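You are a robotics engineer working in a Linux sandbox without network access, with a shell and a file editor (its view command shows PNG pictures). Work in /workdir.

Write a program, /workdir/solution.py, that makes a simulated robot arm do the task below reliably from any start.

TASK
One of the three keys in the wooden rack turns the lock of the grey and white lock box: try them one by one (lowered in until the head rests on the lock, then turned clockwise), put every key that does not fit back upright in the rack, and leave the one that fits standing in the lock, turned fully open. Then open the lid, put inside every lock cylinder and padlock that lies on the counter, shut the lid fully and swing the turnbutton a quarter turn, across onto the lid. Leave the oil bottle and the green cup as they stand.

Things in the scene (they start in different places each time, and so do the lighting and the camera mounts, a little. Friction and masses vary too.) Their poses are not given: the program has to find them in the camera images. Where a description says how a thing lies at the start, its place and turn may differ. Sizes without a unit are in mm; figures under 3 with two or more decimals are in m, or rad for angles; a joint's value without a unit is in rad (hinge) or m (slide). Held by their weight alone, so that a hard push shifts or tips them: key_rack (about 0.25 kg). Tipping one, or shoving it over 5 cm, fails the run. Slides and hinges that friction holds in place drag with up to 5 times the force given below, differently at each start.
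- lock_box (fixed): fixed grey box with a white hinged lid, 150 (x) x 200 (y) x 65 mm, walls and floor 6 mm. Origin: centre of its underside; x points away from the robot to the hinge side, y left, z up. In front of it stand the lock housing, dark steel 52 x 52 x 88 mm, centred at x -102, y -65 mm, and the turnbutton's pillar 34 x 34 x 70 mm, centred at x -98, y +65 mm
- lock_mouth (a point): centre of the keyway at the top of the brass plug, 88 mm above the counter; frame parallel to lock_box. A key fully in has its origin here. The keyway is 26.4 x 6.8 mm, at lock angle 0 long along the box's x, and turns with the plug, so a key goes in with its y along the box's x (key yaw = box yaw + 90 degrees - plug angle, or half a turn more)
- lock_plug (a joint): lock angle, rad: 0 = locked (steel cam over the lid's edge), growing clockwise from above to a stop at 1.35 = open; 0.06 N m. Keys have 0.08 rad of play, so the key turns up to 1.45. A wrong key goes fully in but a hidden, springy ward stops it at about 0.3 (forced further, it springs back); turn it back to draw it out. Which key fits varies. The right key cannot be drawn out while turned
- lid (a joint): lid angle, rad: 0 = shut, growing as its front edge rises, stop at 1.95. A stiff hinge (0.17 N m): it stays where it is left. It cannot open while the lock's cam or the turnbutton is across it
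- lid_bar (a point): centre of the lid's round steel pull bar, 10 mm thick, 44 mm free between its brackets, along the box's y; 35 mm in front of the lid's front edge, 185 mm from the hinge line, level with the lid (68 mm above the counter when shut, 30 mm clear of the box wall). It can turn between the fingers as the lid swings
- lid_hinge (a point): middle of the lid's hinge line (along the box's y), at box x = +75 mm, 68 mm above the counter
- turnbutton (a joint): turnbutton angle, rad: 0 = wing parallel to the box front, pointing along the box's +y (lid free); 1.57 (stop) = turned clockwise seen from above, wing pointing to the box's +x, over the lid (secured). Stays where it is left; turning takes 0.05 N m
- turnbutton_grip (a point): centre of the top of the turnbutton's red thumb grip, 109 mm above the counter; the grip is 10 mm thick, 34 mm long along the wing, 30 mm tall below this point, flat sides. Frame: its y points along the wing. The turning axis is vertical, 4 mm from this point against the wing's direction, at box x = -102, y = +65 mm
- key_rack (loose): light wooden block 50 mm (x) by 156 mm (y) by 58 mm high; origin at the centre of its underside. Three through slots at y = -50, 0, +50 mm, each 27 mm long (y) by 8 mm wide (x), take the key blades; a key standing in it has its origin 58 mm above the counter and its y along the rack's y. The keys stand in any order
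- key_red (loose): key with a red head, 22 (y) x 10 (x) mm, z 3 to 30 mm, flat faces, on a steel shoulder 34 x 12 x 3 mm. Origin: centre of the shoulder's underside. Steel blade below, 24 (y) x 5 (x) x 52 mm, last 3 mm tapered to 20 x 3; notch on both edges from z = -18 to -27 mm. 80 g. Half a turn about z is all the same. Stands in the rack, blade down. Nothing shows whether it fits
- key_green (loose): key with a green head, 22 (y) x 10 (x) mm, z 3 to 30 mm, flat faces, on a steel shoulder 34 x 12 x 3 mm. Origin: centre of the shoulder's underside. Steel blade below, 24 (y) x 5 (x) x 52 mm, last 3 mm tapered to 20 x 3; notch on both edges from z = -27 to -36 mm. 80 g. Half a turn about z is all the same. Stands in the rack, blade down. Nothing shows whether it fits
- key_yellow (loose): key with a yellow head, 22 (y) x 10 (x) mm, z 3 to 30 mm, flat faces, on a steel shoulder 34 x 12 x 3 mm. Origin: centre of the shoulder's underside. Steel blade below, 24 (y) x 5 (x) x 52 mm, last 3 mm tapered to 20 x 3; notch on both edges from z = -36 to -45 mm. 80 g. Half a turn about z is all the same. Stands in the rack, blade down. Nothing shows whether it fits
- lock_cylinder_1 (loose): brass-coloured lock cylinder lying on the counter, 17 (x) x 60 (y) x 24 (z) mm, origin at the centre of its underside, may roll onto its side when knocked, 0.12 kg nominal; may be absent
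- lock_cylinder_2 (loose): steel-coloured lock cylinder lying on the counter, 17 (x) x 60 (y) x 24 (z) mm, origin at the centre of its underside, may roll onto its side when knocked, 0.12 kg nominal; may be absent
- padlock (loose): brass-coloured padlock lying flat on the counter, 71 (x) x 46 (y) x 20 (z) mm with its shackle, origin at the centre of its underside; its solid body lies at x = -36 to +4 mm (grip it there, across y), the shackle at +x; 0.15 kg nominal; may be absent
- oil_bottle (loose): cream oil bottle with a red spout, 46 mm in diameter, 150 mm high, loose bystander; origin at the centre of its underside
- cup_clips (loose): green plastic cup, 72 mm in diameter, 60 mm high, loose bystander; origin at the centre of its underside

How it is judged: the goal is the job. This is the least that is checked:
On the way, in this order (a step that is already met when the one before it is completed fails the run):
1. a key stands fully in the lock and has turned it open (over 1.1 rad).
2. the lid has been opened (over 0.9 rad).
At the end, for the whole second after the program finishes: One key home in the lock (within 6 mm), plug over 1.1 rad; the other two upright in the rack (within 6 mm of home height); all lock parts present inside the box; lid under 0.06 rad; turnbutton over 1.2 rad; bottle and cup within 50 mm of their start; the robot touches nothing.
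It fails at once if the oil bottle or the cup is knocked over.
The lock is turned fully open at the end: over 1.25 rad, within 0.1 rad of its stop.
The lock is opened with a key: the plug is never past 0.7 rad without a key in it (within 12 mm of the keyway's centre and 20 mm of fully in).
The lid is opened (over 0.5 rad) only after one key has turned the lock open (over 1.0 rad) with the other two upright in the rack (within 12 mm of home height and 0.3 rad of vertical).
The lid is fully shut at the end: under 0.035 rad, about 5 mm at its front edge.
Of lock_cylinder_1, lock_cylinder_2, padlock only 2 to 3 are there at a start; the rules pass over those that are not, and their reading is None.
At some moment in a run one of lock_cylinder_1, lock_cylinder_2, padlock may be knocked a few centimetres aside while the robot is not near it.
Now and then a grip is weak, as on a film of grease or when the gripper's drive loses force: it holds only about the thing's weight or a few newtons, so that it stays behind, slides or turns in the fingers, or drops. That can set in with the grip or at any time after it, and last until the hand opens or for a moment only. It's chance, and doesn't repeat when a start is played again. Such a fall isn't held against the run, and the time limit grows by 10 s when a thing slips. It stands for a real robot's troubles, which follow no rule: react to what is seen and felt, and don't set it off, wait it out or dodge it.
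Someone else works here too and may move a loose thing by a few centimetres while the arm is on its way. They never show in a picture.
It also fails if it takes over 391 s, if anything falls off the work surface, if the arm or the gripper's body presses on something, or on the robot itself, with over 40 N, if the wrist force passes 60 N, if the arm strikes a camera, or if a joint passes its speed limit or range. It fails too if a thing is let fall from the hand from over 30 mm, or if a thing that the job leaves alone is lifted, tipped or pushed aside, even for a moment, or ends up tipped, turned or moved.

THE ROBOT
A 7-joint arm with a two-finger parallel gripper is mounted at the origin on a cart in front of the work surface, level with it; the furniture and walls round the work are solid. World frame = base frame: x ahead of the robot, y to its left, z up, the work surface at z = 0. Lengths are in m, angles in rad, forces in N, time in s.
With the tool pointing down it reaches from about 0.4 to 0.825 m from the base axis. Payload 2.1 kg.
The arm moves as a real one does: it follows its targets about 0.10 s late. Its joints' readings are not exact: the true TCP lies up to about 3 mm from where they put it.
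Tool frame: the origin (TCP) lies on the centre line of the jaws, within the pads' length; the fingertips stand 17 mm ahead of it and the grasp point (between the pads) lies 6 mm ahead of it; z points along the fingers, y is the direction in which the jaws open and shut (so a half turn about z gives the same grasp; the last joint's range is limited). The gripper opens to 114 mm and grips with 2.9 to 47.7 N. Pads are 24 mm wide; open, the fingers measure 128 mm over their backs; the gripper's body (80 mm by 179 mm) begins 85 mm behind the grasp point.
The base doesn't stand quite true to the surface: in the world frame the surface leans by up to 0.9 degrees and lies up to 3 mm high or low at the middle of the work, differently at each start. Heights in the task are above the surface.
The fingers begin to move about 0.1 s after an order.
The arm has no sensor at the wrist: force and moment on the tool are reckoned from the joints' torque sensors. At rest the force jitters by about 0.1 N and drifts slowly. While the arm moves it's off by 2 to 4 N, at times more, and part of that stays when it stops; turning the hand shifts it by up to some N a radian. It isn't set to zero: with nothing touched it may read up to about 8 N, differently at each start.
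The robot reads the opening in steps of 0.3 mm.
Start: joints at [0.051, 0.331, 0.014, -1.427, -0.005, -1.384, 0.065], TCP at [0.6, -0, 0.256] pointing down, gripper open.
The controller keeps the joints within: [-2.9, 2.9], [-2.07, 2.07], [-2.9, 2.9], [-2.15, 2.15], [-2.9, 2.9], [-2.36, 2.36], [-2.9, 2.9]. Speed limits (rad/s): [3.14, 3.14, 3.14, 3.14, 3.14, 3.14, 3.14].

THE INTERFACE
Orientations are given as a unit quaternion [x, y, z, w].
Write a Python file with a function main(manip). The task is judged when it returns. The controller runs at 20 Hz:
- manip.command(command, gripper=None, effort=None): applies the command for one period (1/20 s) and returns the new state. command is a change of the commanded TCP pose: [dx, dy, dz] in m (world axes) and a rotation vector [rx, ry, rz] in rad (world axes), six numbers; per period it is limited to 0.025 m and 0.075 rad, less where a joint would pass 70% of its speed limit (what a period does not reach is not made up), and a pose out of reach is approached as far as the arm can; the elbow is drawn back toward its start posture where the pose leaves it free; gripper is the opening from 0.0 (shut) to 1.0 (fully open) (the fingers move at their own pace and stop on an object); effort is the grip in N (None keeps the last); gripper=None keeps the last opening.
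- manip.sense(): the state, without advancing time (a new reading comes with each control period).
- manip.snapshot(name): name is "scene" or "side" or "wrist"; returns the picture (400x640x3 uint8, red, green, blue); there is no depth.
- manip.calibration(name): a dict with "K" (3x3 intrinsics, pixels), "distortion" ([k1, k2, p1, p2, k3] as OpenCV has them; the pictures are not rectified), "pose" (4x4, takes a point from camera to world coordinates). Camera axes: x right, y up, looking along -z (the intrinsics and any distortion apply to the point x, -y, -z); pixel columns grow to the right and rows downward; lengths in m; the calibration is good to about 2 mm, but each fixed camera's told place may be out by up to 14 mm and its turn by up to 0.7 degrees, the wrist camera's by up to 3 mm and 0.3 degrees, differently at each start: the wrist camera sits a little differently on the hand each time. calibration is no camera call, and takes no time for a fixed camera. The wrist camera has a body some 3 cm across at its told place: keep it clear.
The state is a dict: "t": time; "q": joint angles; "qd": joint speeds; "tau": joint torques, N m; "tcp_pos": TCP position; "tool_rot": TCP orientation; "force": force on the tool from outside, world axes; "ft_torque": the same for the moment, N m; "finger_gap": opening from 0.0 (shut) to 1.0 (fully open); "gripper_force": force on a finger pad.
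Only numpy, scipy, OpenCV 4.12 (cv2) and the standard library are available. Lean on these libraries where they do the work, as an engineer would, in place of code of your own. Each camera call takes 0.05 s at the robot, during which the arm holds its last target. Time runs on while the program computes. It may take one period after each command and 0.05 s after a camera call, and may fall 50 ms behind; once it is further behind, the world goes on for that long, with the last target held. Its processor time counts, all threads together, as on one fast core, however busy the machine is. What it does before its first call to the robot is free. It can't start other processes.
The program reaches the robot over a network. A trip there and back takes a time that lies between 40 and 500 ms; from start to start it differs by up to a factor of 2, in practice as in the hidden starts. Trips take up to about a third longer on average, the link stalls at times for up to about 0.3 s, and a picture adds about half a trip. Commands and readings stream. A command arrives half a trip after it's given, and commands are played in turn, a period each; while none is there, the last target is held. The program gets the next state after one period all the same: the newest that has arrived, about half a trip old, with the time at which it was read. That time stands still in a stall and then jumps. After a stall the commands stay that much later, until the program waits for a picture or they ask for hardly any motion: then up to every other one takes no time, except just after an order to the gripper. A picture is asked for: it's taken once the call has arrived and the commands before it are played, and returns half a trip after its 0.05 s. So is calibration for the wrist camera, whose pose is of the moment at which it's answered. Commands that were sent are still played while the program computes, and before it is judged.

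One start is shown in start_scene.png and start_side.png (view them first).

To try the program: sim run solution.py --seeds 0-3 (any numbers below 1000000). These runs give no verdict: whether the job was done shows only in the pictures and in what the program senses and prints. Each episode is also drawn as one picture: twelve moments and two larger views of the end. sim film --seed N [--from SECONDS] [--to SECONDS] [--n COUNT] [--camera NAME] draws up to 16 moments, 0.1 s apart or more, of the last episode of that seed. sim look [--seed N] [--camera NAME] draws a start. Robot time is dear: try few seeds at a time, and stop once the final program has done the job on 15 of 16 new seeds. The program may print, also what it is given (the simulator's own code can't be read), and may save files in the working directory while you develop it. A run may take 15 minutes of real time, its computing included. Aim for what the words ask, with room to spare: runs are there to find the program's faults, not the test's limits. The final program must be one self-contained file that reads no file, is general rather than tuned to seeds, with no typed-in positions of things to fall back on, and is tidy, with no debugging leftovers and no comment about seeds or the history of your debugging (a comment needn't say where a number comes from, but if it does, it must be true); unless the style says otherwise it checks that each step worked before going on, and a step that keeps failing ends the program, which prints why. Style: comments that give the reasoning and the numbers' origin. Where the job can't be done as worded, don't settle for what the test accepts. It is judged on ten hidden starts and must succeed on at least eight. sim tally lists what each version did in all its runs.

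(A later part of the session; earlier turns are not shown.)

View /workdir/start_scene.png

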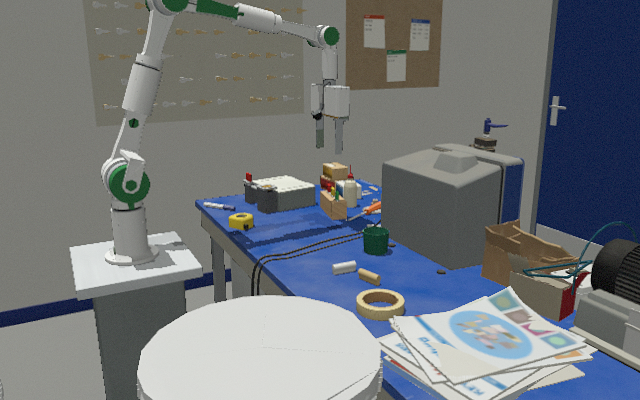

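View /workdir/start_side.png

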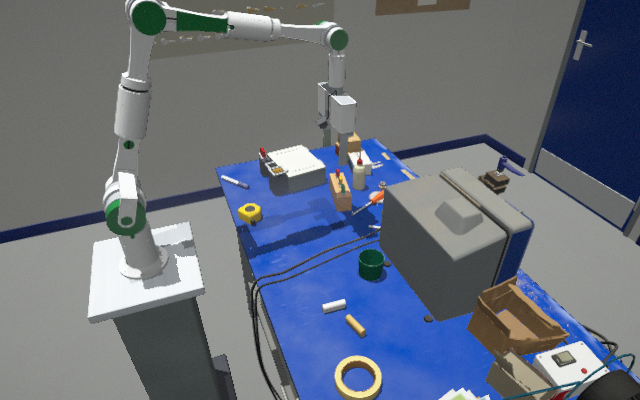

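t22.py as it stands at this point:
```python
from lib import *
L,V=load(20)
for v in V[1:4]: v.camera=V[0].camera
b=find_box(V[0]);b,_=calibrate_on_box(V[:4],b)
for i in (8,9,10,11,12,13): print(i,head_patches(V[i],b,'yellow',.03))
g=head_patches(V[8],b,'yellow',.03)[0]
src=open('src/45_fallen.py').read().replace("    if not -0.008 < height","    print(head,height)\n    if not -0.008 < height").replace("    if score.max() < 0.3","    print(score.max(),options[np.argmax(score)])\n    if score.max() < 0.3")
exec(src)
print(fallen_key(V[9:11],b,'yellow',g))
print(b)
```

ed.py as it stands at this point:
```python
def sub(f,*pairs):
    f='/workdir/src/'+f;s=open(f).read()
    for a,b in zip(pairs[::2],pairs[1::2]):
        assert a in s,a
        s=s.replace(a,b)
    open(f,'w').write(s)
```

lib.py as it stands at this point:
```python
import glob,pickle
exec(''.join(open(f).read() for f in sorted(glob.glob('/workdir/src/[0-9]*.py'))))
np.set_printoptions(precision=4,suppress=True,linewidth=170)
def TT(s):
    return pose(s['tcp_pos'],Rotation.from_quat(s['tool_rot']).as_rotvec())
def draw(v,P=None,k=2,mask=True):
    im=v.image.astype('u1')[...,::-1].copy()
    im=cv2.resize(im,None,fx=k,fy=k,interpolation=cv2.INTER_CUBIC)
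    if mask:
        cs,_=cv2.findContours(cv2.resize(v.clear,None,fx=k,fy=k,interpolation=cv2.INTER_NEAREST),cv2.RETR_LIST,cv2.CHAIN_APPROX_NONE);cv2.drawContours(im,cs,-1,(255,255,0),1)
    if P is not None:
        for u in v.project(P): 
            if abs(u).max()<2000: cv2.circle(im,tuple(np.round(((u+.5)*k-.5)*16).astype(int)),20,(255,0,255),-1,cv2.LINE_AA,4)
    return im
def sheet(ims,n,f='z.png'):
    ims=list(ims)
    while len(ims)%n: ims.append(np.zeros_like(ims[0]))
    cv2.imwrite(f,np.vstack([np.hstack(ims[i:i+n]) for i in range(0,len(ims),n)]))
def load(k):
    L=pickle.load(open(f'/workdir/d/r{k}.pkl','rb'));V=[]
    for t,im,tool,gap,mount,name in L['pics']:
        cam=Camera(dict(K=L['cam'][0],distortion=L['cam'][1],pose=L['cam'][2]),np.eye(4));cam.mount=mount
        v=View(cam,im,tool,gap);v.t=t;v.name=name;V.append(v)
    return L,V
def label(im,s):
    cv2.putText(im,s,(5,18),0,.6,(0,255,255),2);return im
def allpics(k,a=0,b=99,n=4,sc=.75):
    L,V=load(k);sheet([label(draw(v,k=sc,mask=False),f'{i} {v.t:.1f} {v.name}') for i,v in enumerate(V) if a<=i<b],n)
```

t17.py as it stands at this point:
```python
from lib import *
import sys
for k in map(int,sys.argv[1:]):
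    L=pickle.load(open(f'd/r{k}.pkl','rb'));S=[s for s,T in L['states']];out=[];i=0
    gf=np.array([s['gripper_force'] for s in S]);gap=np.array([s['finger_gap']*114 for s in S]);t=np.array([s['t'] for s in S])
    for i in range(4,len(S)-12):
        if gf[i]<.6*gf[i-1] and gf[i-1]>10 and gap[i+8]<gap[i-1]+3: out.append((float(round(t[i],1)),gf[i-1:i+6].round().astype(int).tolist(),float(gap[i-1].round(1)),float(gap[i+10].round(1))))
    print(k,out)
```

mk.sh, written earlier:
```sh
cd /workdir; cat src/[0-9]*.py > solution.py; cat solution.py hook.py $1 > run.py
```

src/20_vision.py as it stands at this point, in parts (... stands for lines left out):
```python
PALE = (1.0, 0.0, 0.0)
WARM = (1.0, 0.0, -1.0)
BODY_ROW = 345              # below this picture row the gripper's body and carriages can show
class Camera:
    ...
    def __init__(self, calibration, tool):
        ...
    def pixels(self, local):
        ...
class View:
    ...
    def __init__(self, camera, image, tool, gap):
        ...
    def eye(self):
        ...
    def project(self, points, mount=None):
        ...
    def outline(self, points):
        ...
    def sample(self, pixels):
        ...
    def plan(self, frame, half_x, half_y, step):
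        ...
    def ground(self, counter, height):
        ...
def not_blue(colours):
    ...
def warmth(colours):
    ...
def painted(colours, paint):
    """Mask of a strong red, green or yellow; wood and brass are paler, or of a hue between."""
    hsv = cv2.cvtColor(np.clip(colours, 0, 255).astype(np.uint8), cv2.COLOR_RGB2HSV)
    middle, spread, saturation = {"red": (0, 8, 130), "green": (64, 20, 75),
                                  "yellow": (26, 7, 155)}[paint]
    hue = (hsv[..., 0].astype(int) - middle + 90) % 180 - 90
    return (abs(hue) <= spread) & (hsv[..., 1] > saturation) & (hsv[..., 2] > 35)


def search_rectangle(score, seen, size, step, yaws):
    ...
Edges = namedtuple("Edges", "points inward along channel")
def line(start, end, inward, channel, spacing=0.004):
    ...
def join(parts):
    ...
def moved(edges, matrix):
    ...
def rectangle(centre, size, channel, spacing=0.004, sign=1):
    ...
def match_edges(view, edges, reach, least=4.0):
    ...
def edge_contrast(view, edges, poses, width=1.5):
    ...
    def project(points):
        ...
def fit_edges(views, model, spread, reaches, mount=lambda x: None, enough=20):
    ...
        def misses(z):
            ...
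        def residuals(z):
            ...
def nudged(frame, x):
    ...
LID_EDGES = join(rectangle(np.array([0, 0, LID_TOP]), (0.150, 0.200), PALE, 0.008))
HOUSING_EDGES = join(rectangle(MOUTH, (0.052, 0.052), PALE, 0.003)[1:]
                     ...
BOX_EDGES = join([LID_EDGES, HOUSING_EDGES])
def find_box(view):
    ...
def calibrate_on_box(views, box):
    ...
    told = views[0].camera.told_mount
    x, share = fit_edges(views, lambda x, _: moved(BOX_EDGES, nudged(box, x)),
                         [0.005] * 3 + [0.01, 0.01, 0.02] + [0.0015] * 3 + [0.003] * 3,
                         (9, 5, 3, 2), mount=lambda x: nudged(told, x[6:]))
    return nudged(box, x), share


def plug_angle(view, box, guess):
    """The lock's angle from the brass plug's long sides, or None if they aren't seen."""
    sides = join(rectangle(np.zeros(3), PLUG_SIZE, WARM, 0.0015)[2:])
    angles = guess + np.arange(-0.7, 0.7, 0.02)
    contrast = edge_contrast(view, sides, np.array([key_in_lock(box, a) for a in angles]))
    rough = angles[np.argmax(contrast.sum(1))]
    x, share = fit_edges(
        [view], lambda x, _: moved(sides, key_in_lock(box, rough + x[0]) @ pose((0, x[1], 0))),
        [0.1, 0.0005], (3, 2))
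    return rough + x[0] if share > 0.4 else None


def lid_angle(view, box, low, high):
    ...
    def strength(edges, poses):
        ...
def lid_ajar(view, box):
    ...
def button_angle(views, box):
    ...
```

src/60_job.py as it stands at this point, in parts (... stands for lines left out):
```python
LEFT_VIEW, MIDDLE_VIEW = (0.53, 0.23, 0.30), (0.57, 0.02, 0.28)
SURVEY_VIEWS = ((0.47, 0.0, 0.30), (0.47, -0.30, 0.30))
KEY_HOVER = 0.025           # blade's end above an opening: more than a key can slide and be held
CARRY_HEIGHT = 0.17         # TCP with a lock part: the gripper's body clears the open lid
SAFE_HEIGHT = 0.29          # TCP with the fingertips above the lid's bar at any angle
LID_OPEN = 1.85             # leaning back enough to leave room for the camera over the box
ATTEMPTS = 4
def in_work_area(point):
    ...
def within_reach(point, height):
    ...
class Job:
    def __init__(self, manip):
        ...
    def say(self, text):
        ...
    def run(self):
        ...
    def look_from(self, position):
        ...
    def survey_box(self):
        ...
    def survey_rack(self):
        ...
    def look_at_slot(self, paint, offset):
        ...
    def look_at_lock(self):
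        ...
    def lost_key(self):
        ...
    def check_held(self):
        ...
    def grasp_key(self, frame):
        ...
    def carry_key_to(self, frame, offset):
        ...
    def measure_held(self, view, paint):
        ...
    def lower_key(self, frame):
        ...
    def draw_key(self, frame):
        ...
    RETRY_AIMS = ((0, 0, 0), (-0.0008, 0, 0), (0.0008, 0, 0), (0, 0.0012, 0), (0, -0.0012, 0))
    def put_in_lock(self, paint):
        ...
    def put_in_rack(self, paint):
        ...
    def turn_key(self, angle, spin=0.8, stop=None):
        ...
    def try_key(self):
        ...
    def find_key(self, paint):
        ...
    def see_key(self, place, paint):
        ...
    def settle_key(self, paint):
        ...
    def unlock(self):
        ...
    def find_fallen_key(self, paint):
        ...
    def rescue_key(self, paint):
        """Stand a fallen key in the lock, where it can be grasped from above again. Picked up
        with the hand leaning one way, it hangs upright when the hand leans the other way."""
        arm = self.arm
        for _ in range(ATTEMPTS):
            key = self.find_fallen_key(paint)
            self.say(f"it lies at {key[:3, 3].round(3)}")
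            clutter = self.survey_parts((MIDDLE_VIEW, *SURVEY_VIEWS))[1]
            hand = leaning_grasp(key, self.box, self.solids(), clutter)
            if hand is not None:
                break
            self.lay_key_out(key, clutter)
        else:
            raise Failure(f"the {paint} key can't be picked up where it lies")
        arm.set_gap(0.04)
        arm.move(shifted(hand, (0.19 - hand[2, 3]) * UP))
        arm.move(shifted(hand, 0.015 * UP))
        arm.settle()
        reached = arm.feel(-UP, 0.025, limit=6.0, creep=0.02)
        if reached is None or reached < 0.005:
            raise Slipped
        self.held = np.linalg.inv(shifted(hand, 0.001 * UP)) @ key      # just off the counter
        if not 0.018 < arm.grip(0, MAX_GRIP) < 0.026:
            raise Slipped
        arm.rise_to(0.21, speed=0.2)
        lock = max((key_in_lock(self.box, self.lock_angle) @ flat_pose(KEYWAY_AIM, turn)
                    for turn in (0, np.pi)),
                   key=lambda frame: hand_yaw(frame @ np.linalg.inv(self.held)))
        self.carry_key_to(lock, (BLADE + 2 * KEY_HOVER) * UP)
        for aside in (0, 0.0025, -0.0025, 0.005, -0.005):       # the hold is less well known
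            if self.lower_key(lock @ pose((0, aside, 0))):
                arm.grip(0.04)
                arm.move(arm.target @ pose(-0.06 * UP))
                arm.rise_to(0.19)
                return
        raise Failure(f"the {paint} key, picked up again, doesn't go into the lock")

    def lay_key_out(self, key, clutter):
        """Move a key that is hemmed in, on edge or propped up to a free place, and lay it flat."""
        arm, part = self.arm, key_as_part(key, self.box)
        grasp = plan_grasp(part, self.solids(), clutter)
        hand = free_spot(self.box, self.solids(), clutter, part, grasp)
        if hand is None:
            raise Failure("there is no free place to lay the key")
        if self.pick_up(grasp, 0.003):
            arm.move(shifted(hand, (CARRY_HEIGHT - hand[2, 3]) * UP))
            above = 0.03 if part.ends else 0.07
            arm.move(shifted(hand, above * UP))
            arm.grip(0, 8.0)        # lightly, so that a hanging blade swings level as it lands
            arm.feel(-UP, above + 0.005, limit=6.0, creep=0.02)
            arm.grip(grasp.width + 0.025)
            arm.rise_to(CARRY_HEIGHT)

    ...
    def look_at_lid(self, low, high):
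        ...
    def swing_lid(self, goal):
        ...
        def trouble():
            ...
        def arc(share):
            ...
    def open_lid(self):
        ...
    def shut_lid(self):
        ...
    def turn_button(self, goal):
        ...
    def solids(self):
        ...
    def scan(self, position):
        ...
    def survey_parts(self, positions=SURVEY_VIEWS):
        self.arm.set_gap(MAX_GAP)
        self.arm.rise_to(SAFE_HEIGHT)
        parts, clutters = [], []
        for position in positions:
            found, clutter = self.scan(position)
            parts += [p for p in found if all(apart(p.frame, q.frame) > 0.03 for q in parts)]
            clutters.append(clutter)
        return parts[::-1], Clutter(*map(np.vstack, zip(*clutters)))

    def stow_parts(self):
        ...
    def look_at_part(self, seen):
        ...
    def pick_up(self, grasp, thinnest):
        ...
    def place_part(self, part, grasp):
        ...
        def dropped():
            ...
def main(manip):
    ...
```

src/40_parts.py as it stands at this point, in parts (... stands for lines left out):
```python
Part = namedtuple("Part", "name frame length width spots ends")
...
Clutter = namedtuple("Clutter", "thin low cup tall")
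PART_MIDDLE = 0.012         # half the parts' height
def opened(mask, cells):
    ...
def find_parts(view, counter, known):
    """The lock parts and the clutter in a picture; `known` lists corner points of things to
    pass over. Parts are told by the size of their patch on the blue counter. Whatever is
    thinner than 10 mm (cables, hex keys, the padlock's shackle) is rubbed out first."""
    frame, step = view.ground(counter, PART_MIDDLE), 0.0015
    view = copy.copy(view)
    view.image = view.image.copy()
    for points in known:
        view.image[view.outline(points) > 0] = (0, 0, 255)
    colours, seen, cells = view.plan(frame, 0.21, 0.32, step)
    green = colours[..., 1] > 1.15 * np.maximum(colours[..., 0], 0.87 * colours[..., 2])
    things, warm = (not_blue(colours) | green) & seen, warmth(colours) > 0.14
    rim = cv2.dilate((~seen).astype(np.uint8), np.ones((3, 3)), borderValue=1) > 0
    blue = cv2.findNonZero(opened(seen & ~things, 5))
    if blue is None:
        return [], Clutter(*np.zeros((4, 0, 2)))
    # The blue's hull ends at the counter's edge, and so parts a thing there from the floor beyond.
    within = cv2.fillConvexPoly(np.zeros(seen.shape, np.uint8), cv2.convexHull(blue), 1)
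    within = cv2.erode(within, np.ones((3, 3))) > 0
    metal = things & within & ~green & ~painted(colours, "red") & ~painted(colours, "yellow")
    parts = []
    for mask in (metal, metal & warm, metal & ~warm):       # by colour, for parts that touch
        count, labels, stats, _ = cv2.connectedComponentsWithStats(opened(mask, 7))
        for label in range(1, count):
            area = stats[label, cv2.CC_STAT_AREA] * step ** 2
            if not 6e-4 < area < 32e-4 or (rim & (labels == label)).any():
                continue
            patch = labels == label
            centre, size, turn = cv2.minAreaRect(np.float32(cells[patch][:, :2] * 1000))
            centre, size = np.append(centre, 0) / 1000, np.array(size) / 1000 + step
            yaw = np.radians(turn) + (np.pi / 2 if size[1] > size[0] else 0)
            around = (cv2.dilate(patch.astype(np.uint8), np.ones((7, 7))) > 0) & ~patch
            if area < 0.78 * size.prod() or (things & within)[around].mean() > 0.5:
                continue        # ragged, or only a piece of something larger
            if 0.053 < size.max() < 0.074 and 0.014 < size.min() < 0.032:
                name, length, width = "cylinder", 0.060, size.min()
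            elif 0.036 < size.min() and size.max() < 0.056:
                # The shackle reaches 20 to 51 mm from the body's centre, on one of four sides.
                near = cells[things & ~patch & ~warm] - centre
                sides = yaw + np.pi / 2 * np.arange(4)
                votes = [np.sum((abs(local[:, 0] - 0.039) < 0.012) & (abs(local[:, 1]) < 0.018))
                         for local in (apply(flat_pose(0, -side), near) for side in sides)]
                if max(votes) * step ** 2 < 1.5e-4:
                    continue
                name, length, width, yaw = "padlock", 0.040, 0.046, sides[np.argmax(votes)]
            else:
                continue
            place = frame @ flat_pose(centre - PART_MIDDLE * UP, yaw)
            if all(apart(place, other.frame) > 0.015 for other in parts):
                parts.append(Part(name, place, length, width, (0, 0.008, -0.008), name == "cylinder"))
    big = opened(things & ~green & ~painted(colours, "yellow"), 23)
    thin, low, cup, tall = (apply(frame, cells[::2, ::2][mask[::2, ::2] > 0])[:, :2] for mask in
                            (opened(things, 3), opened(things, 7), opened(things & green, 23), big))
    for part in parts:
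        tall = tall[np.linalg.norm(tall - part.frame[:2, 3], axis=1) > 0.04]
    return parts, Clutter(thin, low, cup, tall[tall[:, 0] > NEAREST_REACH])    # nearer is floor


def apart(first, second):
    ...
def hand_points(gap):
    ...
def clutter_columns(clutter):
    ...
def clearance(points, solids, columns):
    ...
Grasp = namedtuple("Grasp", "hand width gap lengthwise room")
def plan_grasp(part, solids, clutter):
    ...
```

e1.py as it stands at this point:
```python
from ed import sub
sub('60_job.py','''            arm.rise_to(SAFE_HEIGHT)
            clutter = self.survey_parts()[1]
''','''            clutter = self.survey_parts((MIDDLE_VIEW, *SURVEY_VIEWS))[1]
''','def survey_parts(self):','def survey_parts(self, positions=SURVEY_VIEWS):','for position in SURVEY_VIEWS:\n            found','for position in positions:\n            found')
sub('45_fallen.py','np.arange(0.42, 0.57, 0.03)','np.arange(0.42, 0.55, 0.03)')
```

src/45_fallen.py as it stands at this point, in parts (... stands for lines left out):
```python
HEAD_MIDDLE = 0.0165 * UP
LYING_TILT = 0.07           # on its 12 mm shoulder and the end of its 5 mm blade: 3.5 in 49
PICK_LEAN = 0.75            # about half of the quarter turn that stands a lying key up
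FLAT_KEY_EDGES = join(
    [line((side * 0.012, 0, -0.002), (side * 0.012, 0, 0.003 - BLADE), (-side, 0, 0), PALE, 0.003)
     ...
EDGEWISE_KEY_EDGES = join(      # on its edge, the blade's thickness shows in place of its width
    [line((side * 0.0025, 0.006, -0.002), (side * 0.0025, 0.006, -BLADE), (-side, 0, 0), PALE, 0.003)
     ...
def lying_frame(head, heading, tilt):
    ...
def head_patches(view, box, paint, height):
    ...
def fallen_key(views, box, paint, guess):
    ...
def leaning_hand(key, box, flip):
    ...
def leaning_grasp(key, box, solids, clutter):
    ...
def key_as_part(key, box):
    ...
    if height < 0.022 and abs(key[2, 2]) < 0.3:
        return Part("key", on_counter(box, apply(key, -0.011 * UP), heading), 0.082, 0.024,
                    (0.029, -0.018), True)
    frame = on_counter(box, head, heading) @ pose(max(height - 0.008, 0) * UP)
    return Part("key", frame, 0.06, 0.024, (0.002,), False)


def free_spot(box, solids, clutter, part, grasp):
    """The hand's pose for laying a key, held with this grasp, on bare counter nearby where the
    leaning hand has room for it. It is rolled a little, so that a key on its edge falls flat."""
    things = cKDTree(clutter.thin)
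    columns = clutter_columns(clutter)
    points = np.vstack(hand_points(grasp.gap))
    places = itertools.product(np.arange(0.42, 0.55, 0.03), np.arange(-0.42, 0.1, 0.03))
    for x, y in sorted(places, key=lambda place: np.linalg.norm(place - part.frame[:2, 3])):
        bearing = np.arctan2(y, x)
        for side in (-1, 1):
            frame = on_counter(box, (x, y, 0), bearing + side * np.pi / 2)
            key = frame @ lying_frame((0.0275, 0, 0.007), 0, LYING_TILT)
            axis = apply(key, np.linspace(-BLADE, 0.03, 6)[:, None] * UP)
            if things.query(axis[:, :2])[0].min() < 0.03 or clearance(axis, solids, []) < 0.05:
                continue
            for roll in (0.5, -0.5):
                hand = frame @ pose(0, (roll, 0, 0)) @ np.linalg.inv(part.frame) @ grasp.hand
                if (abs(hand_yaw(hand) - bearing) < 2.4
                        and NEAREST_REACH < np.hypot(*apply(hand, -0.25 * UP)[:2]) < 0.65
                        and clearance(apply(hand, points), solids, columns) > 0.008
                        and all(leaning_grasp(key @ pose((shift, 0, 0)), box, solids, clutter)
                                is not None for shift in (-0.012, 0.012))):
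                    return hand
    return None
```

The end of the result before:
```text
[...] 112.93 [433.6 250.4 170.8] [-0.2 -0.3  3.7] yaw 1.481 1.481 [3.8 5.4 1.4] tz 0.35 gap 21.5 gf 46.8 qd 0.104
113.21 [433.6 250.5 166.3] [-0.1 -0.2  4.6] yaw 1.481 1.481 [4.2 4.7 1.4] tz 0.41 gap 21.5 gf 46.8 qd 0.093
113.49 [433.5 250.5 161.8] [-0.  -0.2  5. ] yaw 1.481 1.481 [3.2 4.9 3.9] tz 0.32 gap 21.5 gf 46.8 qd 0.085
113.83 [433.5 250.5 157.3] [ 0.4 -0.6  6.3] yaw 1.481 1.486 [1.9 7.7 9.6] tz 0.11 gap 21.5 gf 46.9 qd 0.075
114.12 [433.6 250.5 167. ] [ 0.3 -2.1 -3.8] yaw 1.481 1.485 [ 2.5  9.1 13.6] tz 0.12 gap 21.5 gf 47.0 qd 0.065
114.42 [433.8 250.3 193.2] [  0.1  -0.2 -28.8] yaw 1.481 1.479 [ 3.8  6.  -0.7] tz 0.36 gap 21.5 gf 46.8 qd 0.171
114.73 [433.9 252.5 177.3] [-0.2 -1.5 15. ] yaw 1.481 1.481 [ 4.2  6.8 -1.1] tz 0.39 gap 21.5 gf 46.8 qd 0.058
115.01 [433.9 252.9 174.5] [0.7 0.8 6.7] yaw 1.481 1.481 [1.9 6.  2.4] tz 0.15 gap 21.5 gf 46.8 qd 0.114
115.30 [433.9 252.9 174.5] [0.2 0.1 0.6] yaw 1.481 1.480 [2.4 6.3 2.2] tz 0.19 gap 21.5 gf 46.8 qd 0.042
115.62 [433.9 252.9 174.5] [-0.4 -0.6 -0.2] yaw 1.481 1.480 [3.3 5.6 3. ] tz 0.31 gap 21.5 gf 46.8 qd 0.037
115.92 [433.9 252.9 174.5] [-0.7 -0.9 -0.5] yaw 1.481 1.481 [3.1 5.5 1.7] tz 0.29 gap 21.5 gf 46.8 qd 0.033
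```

```bash
cd /workdir && cat >> t22.py <<'EOF'
for i in (9,10):
    im=V[i].image.astype('u1');p=V[i].project(np.array([[.405,.008,.01]]))[0].astype(int);print(p)
    print(cv2.cvtColor(im,cv2.COLOR_RGB2HSV)[p[1]-12:p[1]+13:6,p[0]].tolist(),im[p[1]-6,p[0]])
EOF
python3 t22.py | tail -4; sim film --seed 13 --from 106 --to 124 --n 16 --camera wrist
```

View /workdir/pics/part_2_13.png

```text
[273 184]
[[0, 3, 253], [173, 8, 244], [30, 143, 255], [30, 142, 255], [30, 141, 255]] [244 236 238]
[364 179]
[[0, 4, 251], [176, 8, 245], [29, 147, 255], [29, 144, 255], [29, 141, 255]] [245 237 238]
picture: /workdir/pics/part_2_13.png
```

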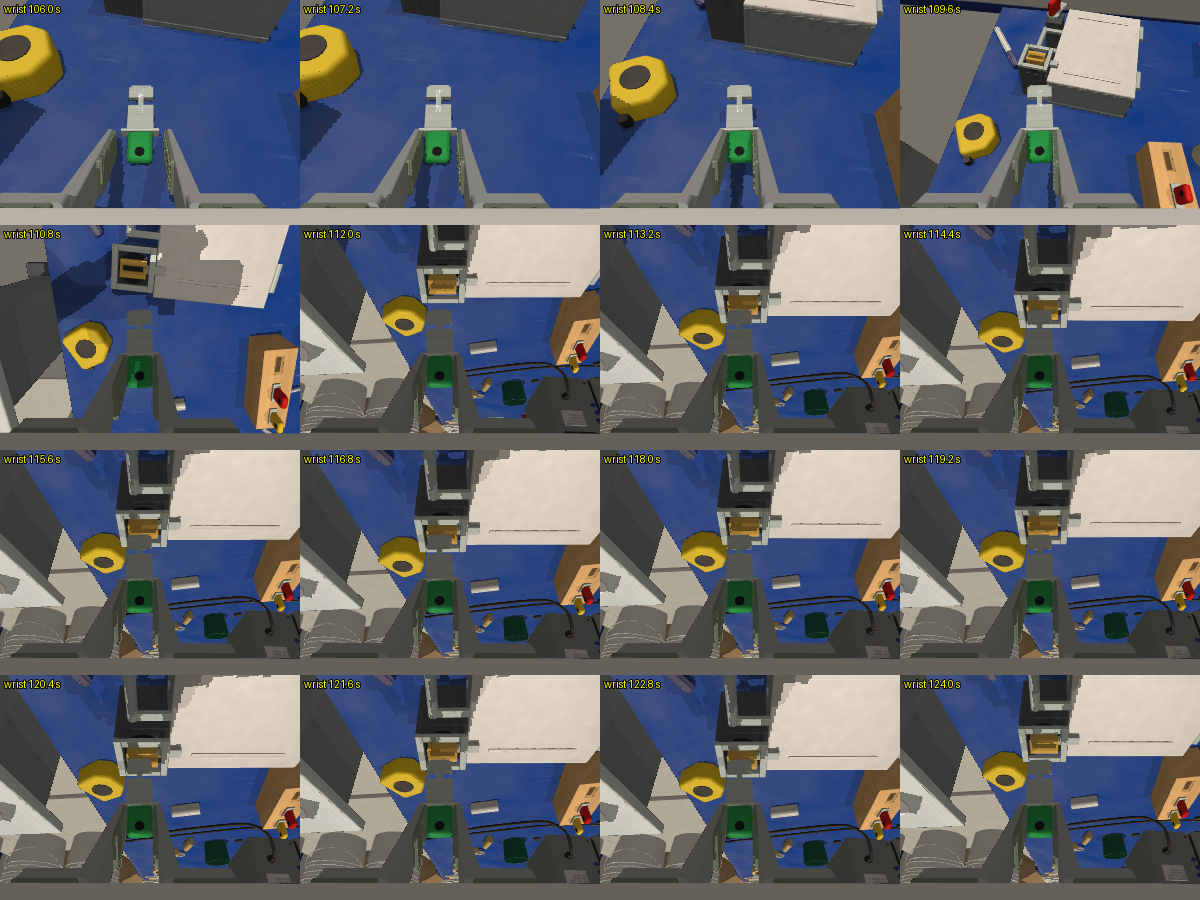

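```bash
cd /workdir && cat > e1.py <<'EOF'
from ed import sub
sub('20_vision.py','''    middle, spread, saturation = {"red": (0, 8, 130), "green": (64, 20, 75),
                                  "yellow": (26, 7, 155)}[paint]
    hue = (hsv[..., 0].astype(int) - middle + 90) % 180 - 90
    return (abs(hue) <= spread) & (hsv[..., 1] > saturation) & (hsv[..., 2] > 35)''',
'''    # Hue, its spread, least saturation. Direct light washes yellow out to a paler, purer hue.
    bands = {"red": [(0, 8, 130)], "green": [(64, 20, 75)], "yellow": [(26, 7, 155), (30, 3, 105)]}
    hue, saturation, value = np.moveaxis(hsv.astype(int), -1, 0)
    return np.any([(abs((hue - middle + 90) % 180 - 90) <= spread) & (saturation > least)
                   for middle, spread, least in bands[paint]], 0) & (value > 35)''',
'''def plug_angle(''','''def box_seen_again(view, box):
    """The box, shifted to where this picture shows it: the error of the joints' readings is a
    different one in a different posture."""
    x, share = fit_edges([view], lambda x, _: moved(BOX_EDGES, box @ pose(x)),
                         [0.003, 0.003, 0.001], (9, 5, 3, 2))
    return box @ pose(x) if share > 0.4 else box


def plug_angle(''')
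sub('60_job.py','''        for aside in (0, 0.0025, -0.0025, 0.005, -0.005):       # the hold is less well known
            if self.lower_key(lock @ pose((0, aside, 0))):''','''        lock = box_seen_again(arm.look(), self.box) @ np.linalg.inv(self.box) @ lock
        for aim in self.RETRY_AIMS:     # spread wider, as the hold is less well known
            if self.lower_key(lock @ pose(np.multiply(aim, 2))):''')
EOF
python3 e1.py; python3 t22.py | head -16;  echo 'DELAY=(52,66)' > e.py; cat exp3.py >> e.py; sh mk.sh e.py; sim run run.py --seeds 13,14,15
```

```text
8 [array([0.4069, 0.0095, 0.0291])]
9 [array([0.4005, 0.0047, 0.0291])]
10 [array([0.401 , 0.0102, 0.0291])]
11 [array([0.4082, 0.0064, 0.0292])]
12 [array([0.4006, 0.0045, 0.0291])]
13 [array([0.401 , 0.0101, 0.0291])]
[ 0.3952  0.0072 -0.0008] 0.00011266585665312395
0.8827798245440378 (np.float64(3.4), np.float64(-0.12999999999999978))
[[ 0.2403  0.0642 -0.9686  0.4106]
 [-0.9707  0.024  -0.2393  0.0111]
 [ 0.0079  0.9976  0.0681  0.005 ]
 [ 0.      0.      0.      1.    ]]
[[ 0.9887 -0.1502 -0.0037  0.5794]
 [ 0.1502  0.9886  0.0072  0.2349]
 [ 0.0026 -0.0077  1.     -0.0019]
 [ 0.      0.      0.      1.    ]]
seed 13: ran (137.21 s, 1.02 s of it while the program computed)
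  peaks (forces smoothed over 0.04 s; joint_speed as a share of its limit): {'wrist_N': 26.55, 'joint_speed': 0.65}; upsets: ['lock_cylinder_1 knocked at 53.4 s', 'lock_cylinder_1 was moved 32 mm at 54.0 s']
  printed:
    [ 13.8 s] box at [0.54  0.293 0.002], yaw -0.09
    [ 17.8 s] rack at [0.661 0.043 0.001], yaw 0.09
    INJECT 26.8917 [0.6526 0.0931 0.1926]
    [ 28.0 s] the green key has slipped
    [ 43.5 s] it lies at [0.546 0.163 0.02 ]
            feel pick_up 60.7 dist 40.0 34.1
            feel lay_key_out 71.0 dist 35.0 23.9
    [ 81.6 s] it lies at [0.488 0.081 0.007]
            feel rescue_key 98.6 dist 25.0 15.6
            feel lower_key 107.2 dist 67.0 10.3
    [107.2 s] the key stopped short
            feel lower_key 110.2 dist 67.0 8.0
    [110.2 s] the key stopped short
            feel lower_key 117.6 dist 67.0 58.9
    [135.7 s] True
    log 25
seed 14: ran (134.62 s, 1.28 s of it while the program computed)
  peaks (forces smoothed over 0.04 s; joint_speed as a share of its limit): {'wrist_N': 20.46, 'joint_speed': 0.71}; upsets: ['padlock knocked at 52.5 s']
  printed:
    [ 12.7 s] box at [ 0.579  0.235 -0.002], yaw 0.15
    [ 15.8 s] rack at [ 0.553  0.021 -0.   ], yaw 0.15
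    INJECT 25.05 [0.5384 0.0863 0.1894]
    [ 25.9 s] the yellow key has slipped
    [ 40.3 s] it lies at [0.503 0.111 0.005]
            feel pick_up 60.1 dist 101.0 93.9
            feel lay_key_out 69.3 dist 35.0 22.0
    [ 77.9 s] it lies at [ 0.481 -0.259  0.007]
            feel rescue_key 94.9 dist 25.0 17.0
            feel lower_key 107.7 dist 67.0 19.6
    [107.7 s] the key stopped short
            feel draw_key 108.5 dist 7.8 6.1
    [108.5 s] the key caught on the way out
            feel lower_key 116.4 dist 67.0 59.8
    [133.2 s] True
    log 24
seed 15: ran (53.15 s, 0.85 s of it while the program computed)
  peaks (forces smoothed over 0.04 s; joint_speed as a share of its limit): {'wrist_N': 1.92, 'joint_speed': 0.49}; upsets: ['padlock knocked at 37.7 s']
  printed:
    [ 13.6 s] box at [0.584 0.302 0.002], yaw -0.18
    [ 17.6 s] rack at [ 0.512  0.037 -0.   ], yaw 0.16
    INJECT 26.1917 [0.5022 0.1012 0.1913]
    [ 27.0 s] the yellow key has slipped
    [ 42.4 s] it lies at [0.455 0.175 0.007]
    [ 51.7 s] giving up: there is no free place to lay the key
    log 23
seed 13 drawn, picture: /workdir/pics/film_30_13.png
seed 14 drawn, picture: /workdir/pics/film_30_14.png
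seed 15 drawn, picture: /workdir/pics/film_30_15.png
3 run
```

```bash
cd /workdir && cat > t23.py <<'EOF'
from lib import *
L,V=load(23)
for v in V[1:4]: v.camera=V[0].camera
b=find_box(V[0]);b,_=calibrate_on_box(V[:4],b);rack=find_rack(V[4],b)
j=Job.__new__(Job);j.box=b;j.rack=rack;j.lid=0
known = [apply(frame, corners(np.subtract(low, 0.002), np.add(high, 0.002))) for frame, low, high in j.solids()]
C=Clutter(*map(np.vstack,zip(*[find_parts(v,b,known)[1] for v in V[-3:]])))
key=fallen_key(V[-5:-3],b,'yellow',head_patches(V[-6],b,'yellow',.03)[0]);print(key,apply(np.linalg.inv(b)@key,HEAD_MIDDLE))
p=key_as_part(key,b);g=plan_grasp(p,j.solids(),C);print(p,g)
import time;t=time.time();print(free_spot(b,j.solids(),C,p,g),time.time()-t)
im=np.zeros((840,500,3),'u1')
for P,c in zip(C,((90,90,90),(0,255,0),(255,255,0),(0,0,255))):
    for x,y in P: cv2.circle(im,(int((x-.25)*1000),int((.3-y)*1000)),1,c,-1)
cv2.imwrite('z.png',np.hstack([im,np.vstack([draw(v,k=.7) for v in V[-3:]])]))
EOF
python3 t23.py
```

View /workdir/z.png

```text
[[-0.7519  0.0466 -0.6577  0.4552]
 [-0.6593 -0.0659  0.749   0.1754]
 [-0.0084  0.9967  0.0803  0.0065]
 [ 0.      0.      0.      1.    ]] [-0.1174 -0.1372  0.007 ]
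Part(name='key', frame=array([[-0.6598, -0.7515,  0.0005,  0.4624],
       [ 0.7514, -0.6597, -0.0134,  0.1673],
       [ 0.0104, -0.0085,  0.9999,  0.0006],
       [ 0.    ,  0.    ,  0.    ,  1.    ]]), length=0.082, width=0.024, spots=(0.029, -0.018), ends=True) Grasp(hand=array([[ 0.6598, -0.7515, -0.0005,  0.4743],
       [-0.7514, -0.6597,  0.0134,  0.1535],
       [-0.0104, -0.0085, -0.9999,  0.0174],
       [ 0.    ,  0.    ,  0.    ,  1.    ]]), width=0.024, gap=0.046, lengthwise=False, room=np.float64(0.008000000000000007))
None 0.02628922462463379
```

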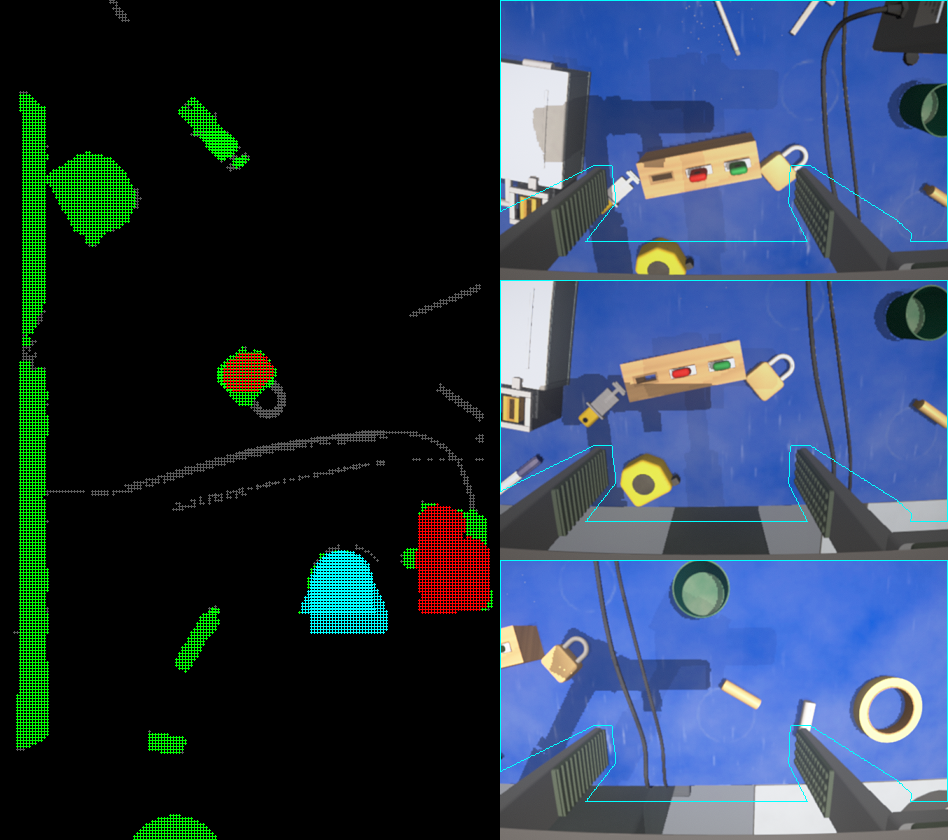

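```bash
cd /workdir && cat > e1.py <<'EOF'
from ed import sub
sub('40_parts.py','''    for part in parts:
        tall = tall[np.linalg.norm(tall - part.frame[:2, 3], axis=1) > 0.04]
    return parts, Clutter(thin, low, cup, tall[tall[:, 0] > NEAREST_REACH])    # nearer is floor
''','''    tall = tall[tall[:, 0] > NEAREST_REACH]     # nearer, it is the floor that shows
    return parts, merged([Clutter(thin, low, cup, tall)], parts)


def merged(clutters, parts):
    """The clutter of several pictures. A part that one of them shows is not a tall thing."""
    clutter = Clutter(*map(np.vstack, zip(*clutters)))
    tall = clutter.tall
    for part in parts:
        tall = tall[np.linalg.norm(tall - part.frame[:2, 3], axis=1) > 0.04]
    return clutter._replace(tall=tall)
''')
sub('60_job.py','return parts[::-1], Clutter(*map(np.vstack, zip(*clutters)))','return parts[::-1], merged(clutters, parts)',
'''        hand = free_spot(self.box, self.solids(), clutter, part, grasp)
''','''        on_edge = apply(np.linalg.inv(self.box) @ key, HEAD_MIDDLE)[2] > 0.011
        hand = free_spot(self.box, self.solids(), clutter, part, grasp,
                         (0.5, -0.5) if on_edge else (0,))
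''')
sub('45_fallen.py','def free_spot(box, solids, clutter, part, grasp):','def free_spot(box, solids, clutter, part, grasp, rolls):',
'It is rolled a little, so that a key on its edge falls flat."""','One of the `rolls` makes a key on its edge fall flat."""',
'np.arange(-0.42, 0.1, 0.03)','np.arange(-0.45, 0.16, 0.03)',
'''        for side in (-1, 1):
            frame = on_counter(box, (x, y, 0), bearing + side * np.pi / 2)''','''        for slant, side in itertools.product((0, 0.3, -0.3), (-1, 1)):
            frame = on_counter(box, (x, y, 0), bearing + side * np.pi / 2 + slant)''',
'for roll in (0.5, -0.5):','for roll in rolls:')
EOF
python3 e1.py; sed -i 's/^C=Clutter.*/R=[find_parts(v,b,known) for v in V[-3:]];C=merged([r[1] for r in R],sum((r[0] for r in R),[]))/; s/free_spot(b,j.solids(),C,p,g)/free_spot(b,j.solids(),C,p,g,(0,)),free_spot(b,j.solids(),C,p,g,(.5,-.5))/' t23.py; python3 t23.py | tail -8; sh mk.sh; sim run run.py --seeds 6,9,15,16
```

```text
       [ 0.    ,  0.    ,  0.    ,  1.    ]]), width=0.024, gap=0.046, lengthwise=False, room=np.float64(0.008000000000000007))
[[ 0.4277  0.9039 -0.0005  0.4277]
 [ 0.9039 -0.4276  0.0134 -0.0439]
 [ 0.0119 -0.0061 -0.9999  0.0148]
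 [ 0.      0.      0.      1.    ]] [[-0.1858 -0.8625  0.4707  0.4987]
 [-0.9825  0.1695 -0.0774 -0.2863]
 [-0.013  -0.4768 -0.8789  0.0094]
 [ 0.      0.      0.      1.    ]] 0.1108388900756836
seed 6: ran (241.37 s, 0.7 s of it while the program computed)
  peaks (forces smoothed over 0.04 s; joint_speed as a share of its limit): {'wrist_N': 22.3, 'joint_speed': 0.54}; upsets: ['lock_cylinder_1 knocked at 21.8 s']
  printed:
    [ 12.7 s] box at [0.545 0.237 0.005], yaw -0.04
    [ 16.6 s] rack at [0.615 0.019 0.003], yaw 0.02
            feel lower_key 32.5 dist 67.0 58.2
            feel lower_key 48.8 dist 67.0 59.8
    [ 51.4 s] the green key doesn't fit and is back in the rack
            feel lower_key 67.6 dist 67.0 58.5
            feel lower_key 84.8 dist 67.0 60.5
    [ 87.3 s] the red key doesn't fit and is back in the rack
            feel lower_key 102.6 dist 67.0 57.1
    [111.0 s] the yellow key fits: lock open at 1.35 rad
    [126.5 s] lid open
    [133.8 s] on the counter: cylinder, padlock, cylinder
    [136.2 s] picking the cylinder at [ 0.52 -0.32]
            feel pick_up 141.6 dist 40.0 30.6
            feel place_part 151.9 dist 43.0 27.1
    [159.5 s] picking the padlock at [ 0.414 -0.384]
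            feel pick_up 166.2 dist 40.0 33.5
            feel place_part 176.9 dist 43.0 37.6
    [182.2 s] picking the cylinder at [0.497 0.007]
            feel pick_up 189.1 dist 40.0 33.7
            feel place_part 197.8 dist 43.0 35.0
    [206.5 s] on the counter: nothing
            feel shut_lid 222.4 dist 18.0 14.3
    [227.3 s] lid shut (-0.006 rad)
    [229.5 s] turnbutton at 0.21 rad
    [239.9 s] turnbutton at 1.59 rad
    [239.9 s] done
    log 29
seed 9: ran (148.37 s, 0.68 s of it while the program computed)
  peaks (forces smoothed over 0.04 s; joint_speed as a share of its limit): {'wrist_N': 24.71, 'joint_speed': 0.52}; upsets: ['padlock knocked at 43.3 s', 'lock_cylinder_2 was moved 22 mm at 66.2 s']
  printed:
    [ 12.9 s] box at [ 0.567  0.253 -0.002], yaw 0.12
    [ 18.9 s] rack at [ 0.61 -0.05 -0.  ], yaw -0.15
            feel lower_key 35.2 dist 67.0 59.2
    [ 42.8 s] the red key fits: lock open at 1.35 rad
    [ 58.0 s] lid open
    [ 65.2 s] on the counter: cylinder, padlock
    [ 69.0 s] picking the cylinder at [ 0.49  -0.366]
            feel pick_up 74.7 dist 40.0 32.8
            feel place_part 85.3 dist 43.0 34.2
    [ 90.1 s] picking the padlock at [0.394 0.011]
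            feel pick_up 94.8 dist 40.0 34.3
            feel place_part 103.1 dist 43.0 35.6
    [112.0 s] on the counter: nothing
            feel shut_lid 127.5 dist 18.0 9.7
    [132.8 s] lid shut (-0.006 rad)
    [135.0 s] turnbutton at 0.09 rad
    [146.9 s] turnbutton at 1.65 rad
    [146.9 s] done
    log 26
seed 15: ran (217.23 s, 0.63 s of it while the program computed)
  peaks (forces smoothed over 0.04 s; joint_speed as a share of its limit): {'wrist_N': 21.7, 'joint_speed': 0.53}; upsets: ['padlock knocked at 37.7 s']
  printed:
    [ 13.6 s] box at [0.584 0.302 0.002], yaw -0.18
    [ 17.6 s] rack at [ 0.512  0.037 -0.   ], yaw 0.16
            feel lower_key 34.0 dist 67.0 59.0
            feel lower_key 50.4 dist 67.0 59.0
    [ 52.9 s] the yellow key doesn't fit and is back in the rack
            feel lower_key 67.9 dist 67.0 59.5
            feel lower_key 84.9 dist 67.0 60.1
    [ 87.3 s] the red key doesn't fit and is back in the rack
            feel lower_key 102.6 dist 67.0 59.5
    [110.1 s] the green key fits: lock open at 1.35 rad
    [125.0 s] lid open
    [132.3 s] on the counter: cylinder, padlock
    [134.7 s] picking the cylinder at [ 0.447 -0.341]
            feel pick_up 142.3 dist 40.0 32.2
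            feel place_part 153.9 dist 43.0 35.1
    [159.5 s] picking the padlock at [ 0.497 -0.076]
            feel pick_up 165.2 dist 40.0 32.9
            feel place_part 174.0 dist 43.0 35.3
    [182.7 s] on the counter: nothing
            feel shut_lid 197.3 dist 18.0 5.7
    [202.8 s] lid shut (-0.006 rad)
    [205.4 s] turnbutton at 0.36 rad
    [215.8 s] turnbutton at 1.62 rad
    [215.8 s] done
    log 28
seed 16: ran (210.47 s, 0.63 s of it while the program computed)
  peaks (forces smoothed over 0.04 s; joint_speed as a share of its limit): {'wrist_N': 18.31, 'joint_speed': 0.54}; upsets: ['lock_cylinder_1 was moved 20 mm at 5.2 s']
  printed:
    [ 13.2 s] box at [0.579 0.269 0.001], yaw -0.06
    [ 16.3 s] rack at [0.581 0.02  0.003], yaw 0.18
            feel lower_key 31.6 dist 67.0 59.5
            feel lower_key 47.8 dist 67.0 59.9
    [ 50.4 s] the yellow key doesn't fit and is back in the rack
            feel lower_key 65.1 dist 67.0 59.6
            feel draw_key 71.0 dist 47.8 22.2
    [ 71.0 s] the key caught on the way out
            feel lower_key 82.4 dist 67.0 60.7
    [ 84.8 s] the green key doesn't fit and is back in the rack
            feel lower_key 100.0 dist 67.0 58.1
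    [107.9 s] the red key fits: lock open at 1.35 rad
    [122.7 s] lid open
    [129.4 s] on the counter: padlock, cylinder
    [131.7 s] picking the padlock at [ 0.483 -0.317]
            feel pick_up 137.6 dist 40.0 31.9
            feel place_part 147.9 dist 43.0 37.0
    [153.2 s] picking the cylinder at [ 0.511 -0.031]
            feel pick_up 159.6 dist 40.0 32.6
            feel place_part 168.3 dist 43.0 35.1
    [177.1 s] on the counter: nothing
            feel shut_lid 191.7 dist 18.0 6.7
    [196.8 s] lid shut (-0.007 rad)
    [198.7 s] turnbutton at 0.42 rad
    [209.0 s] turnbutton at 1.65 rad
    [209.0 s] done
    log 27
seed 6 drawn, picture: /workdir/pics/film_34_6.png
seed 9 drawn, picture: /workdir/pics/film_34_9.png
seed 15 drawn, picture: /workdir/pics/film_34_15.png
seed 16 drawn, picture: /workdir/pics/film_34_16.png
4 run
```

View /workdir/pics/film_34_6.png

```bash
cd /workdir && sim film --seed 6 --from 140 --to 200 --n 16 --camera wrist; python3 t17.py 26 27 28 29
```

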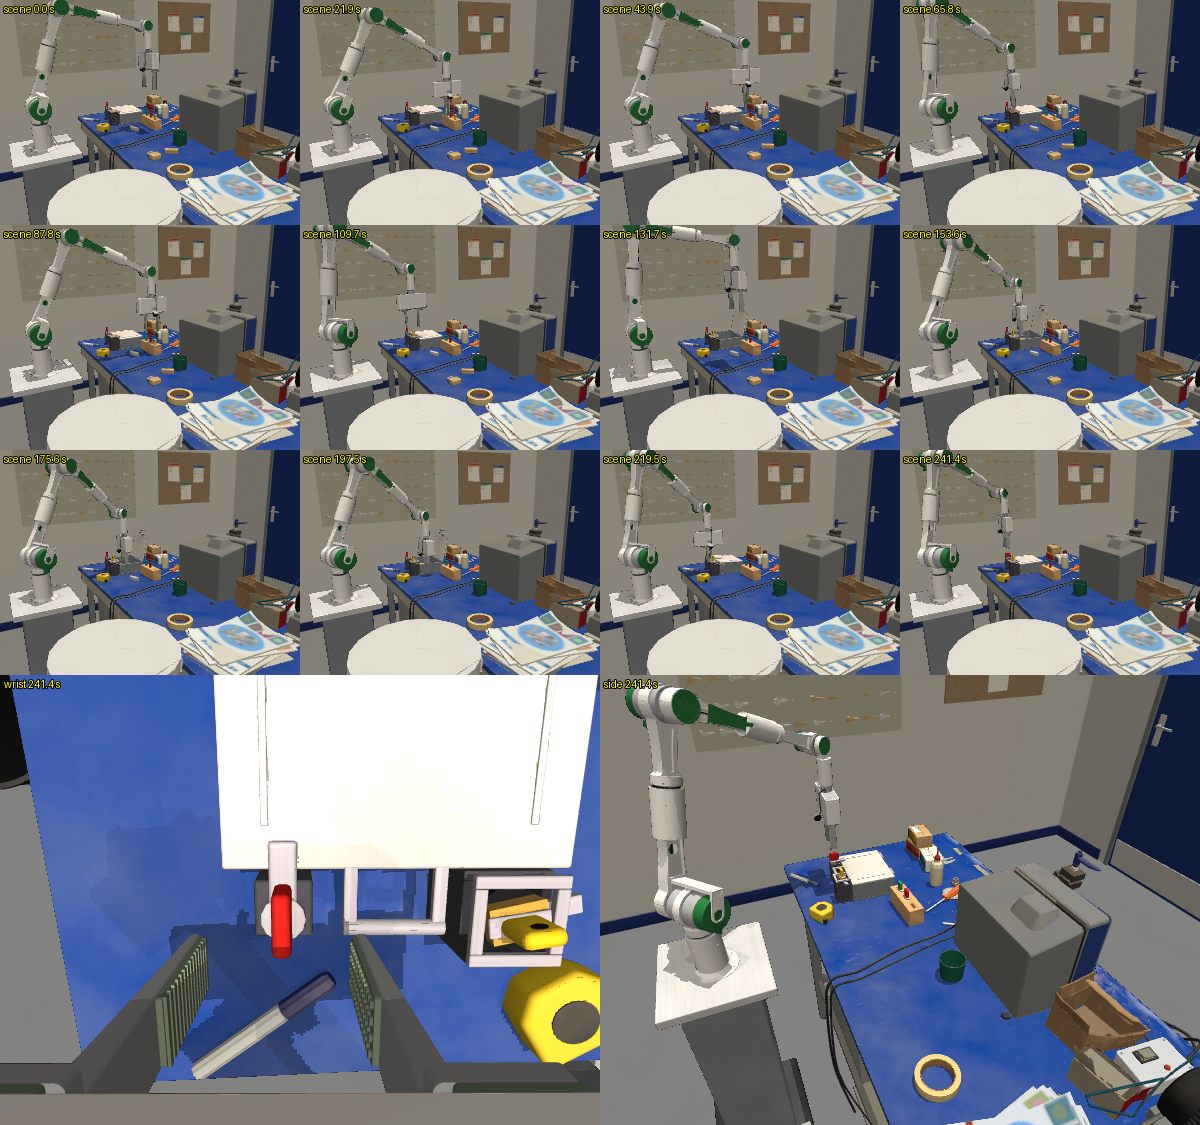

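```text
picture: /workdir/pics/part_3_6.png
26 []
27 [(140.2, [47, 18, 17, 17, 17, 17, 17], 45.9, 46.2)]
28 []
29 [(189.5, [11, 7, 1, 1, 0, 0, 0], 40.5, 16.1)]
```

View /workdir/pics/part_3_6.png

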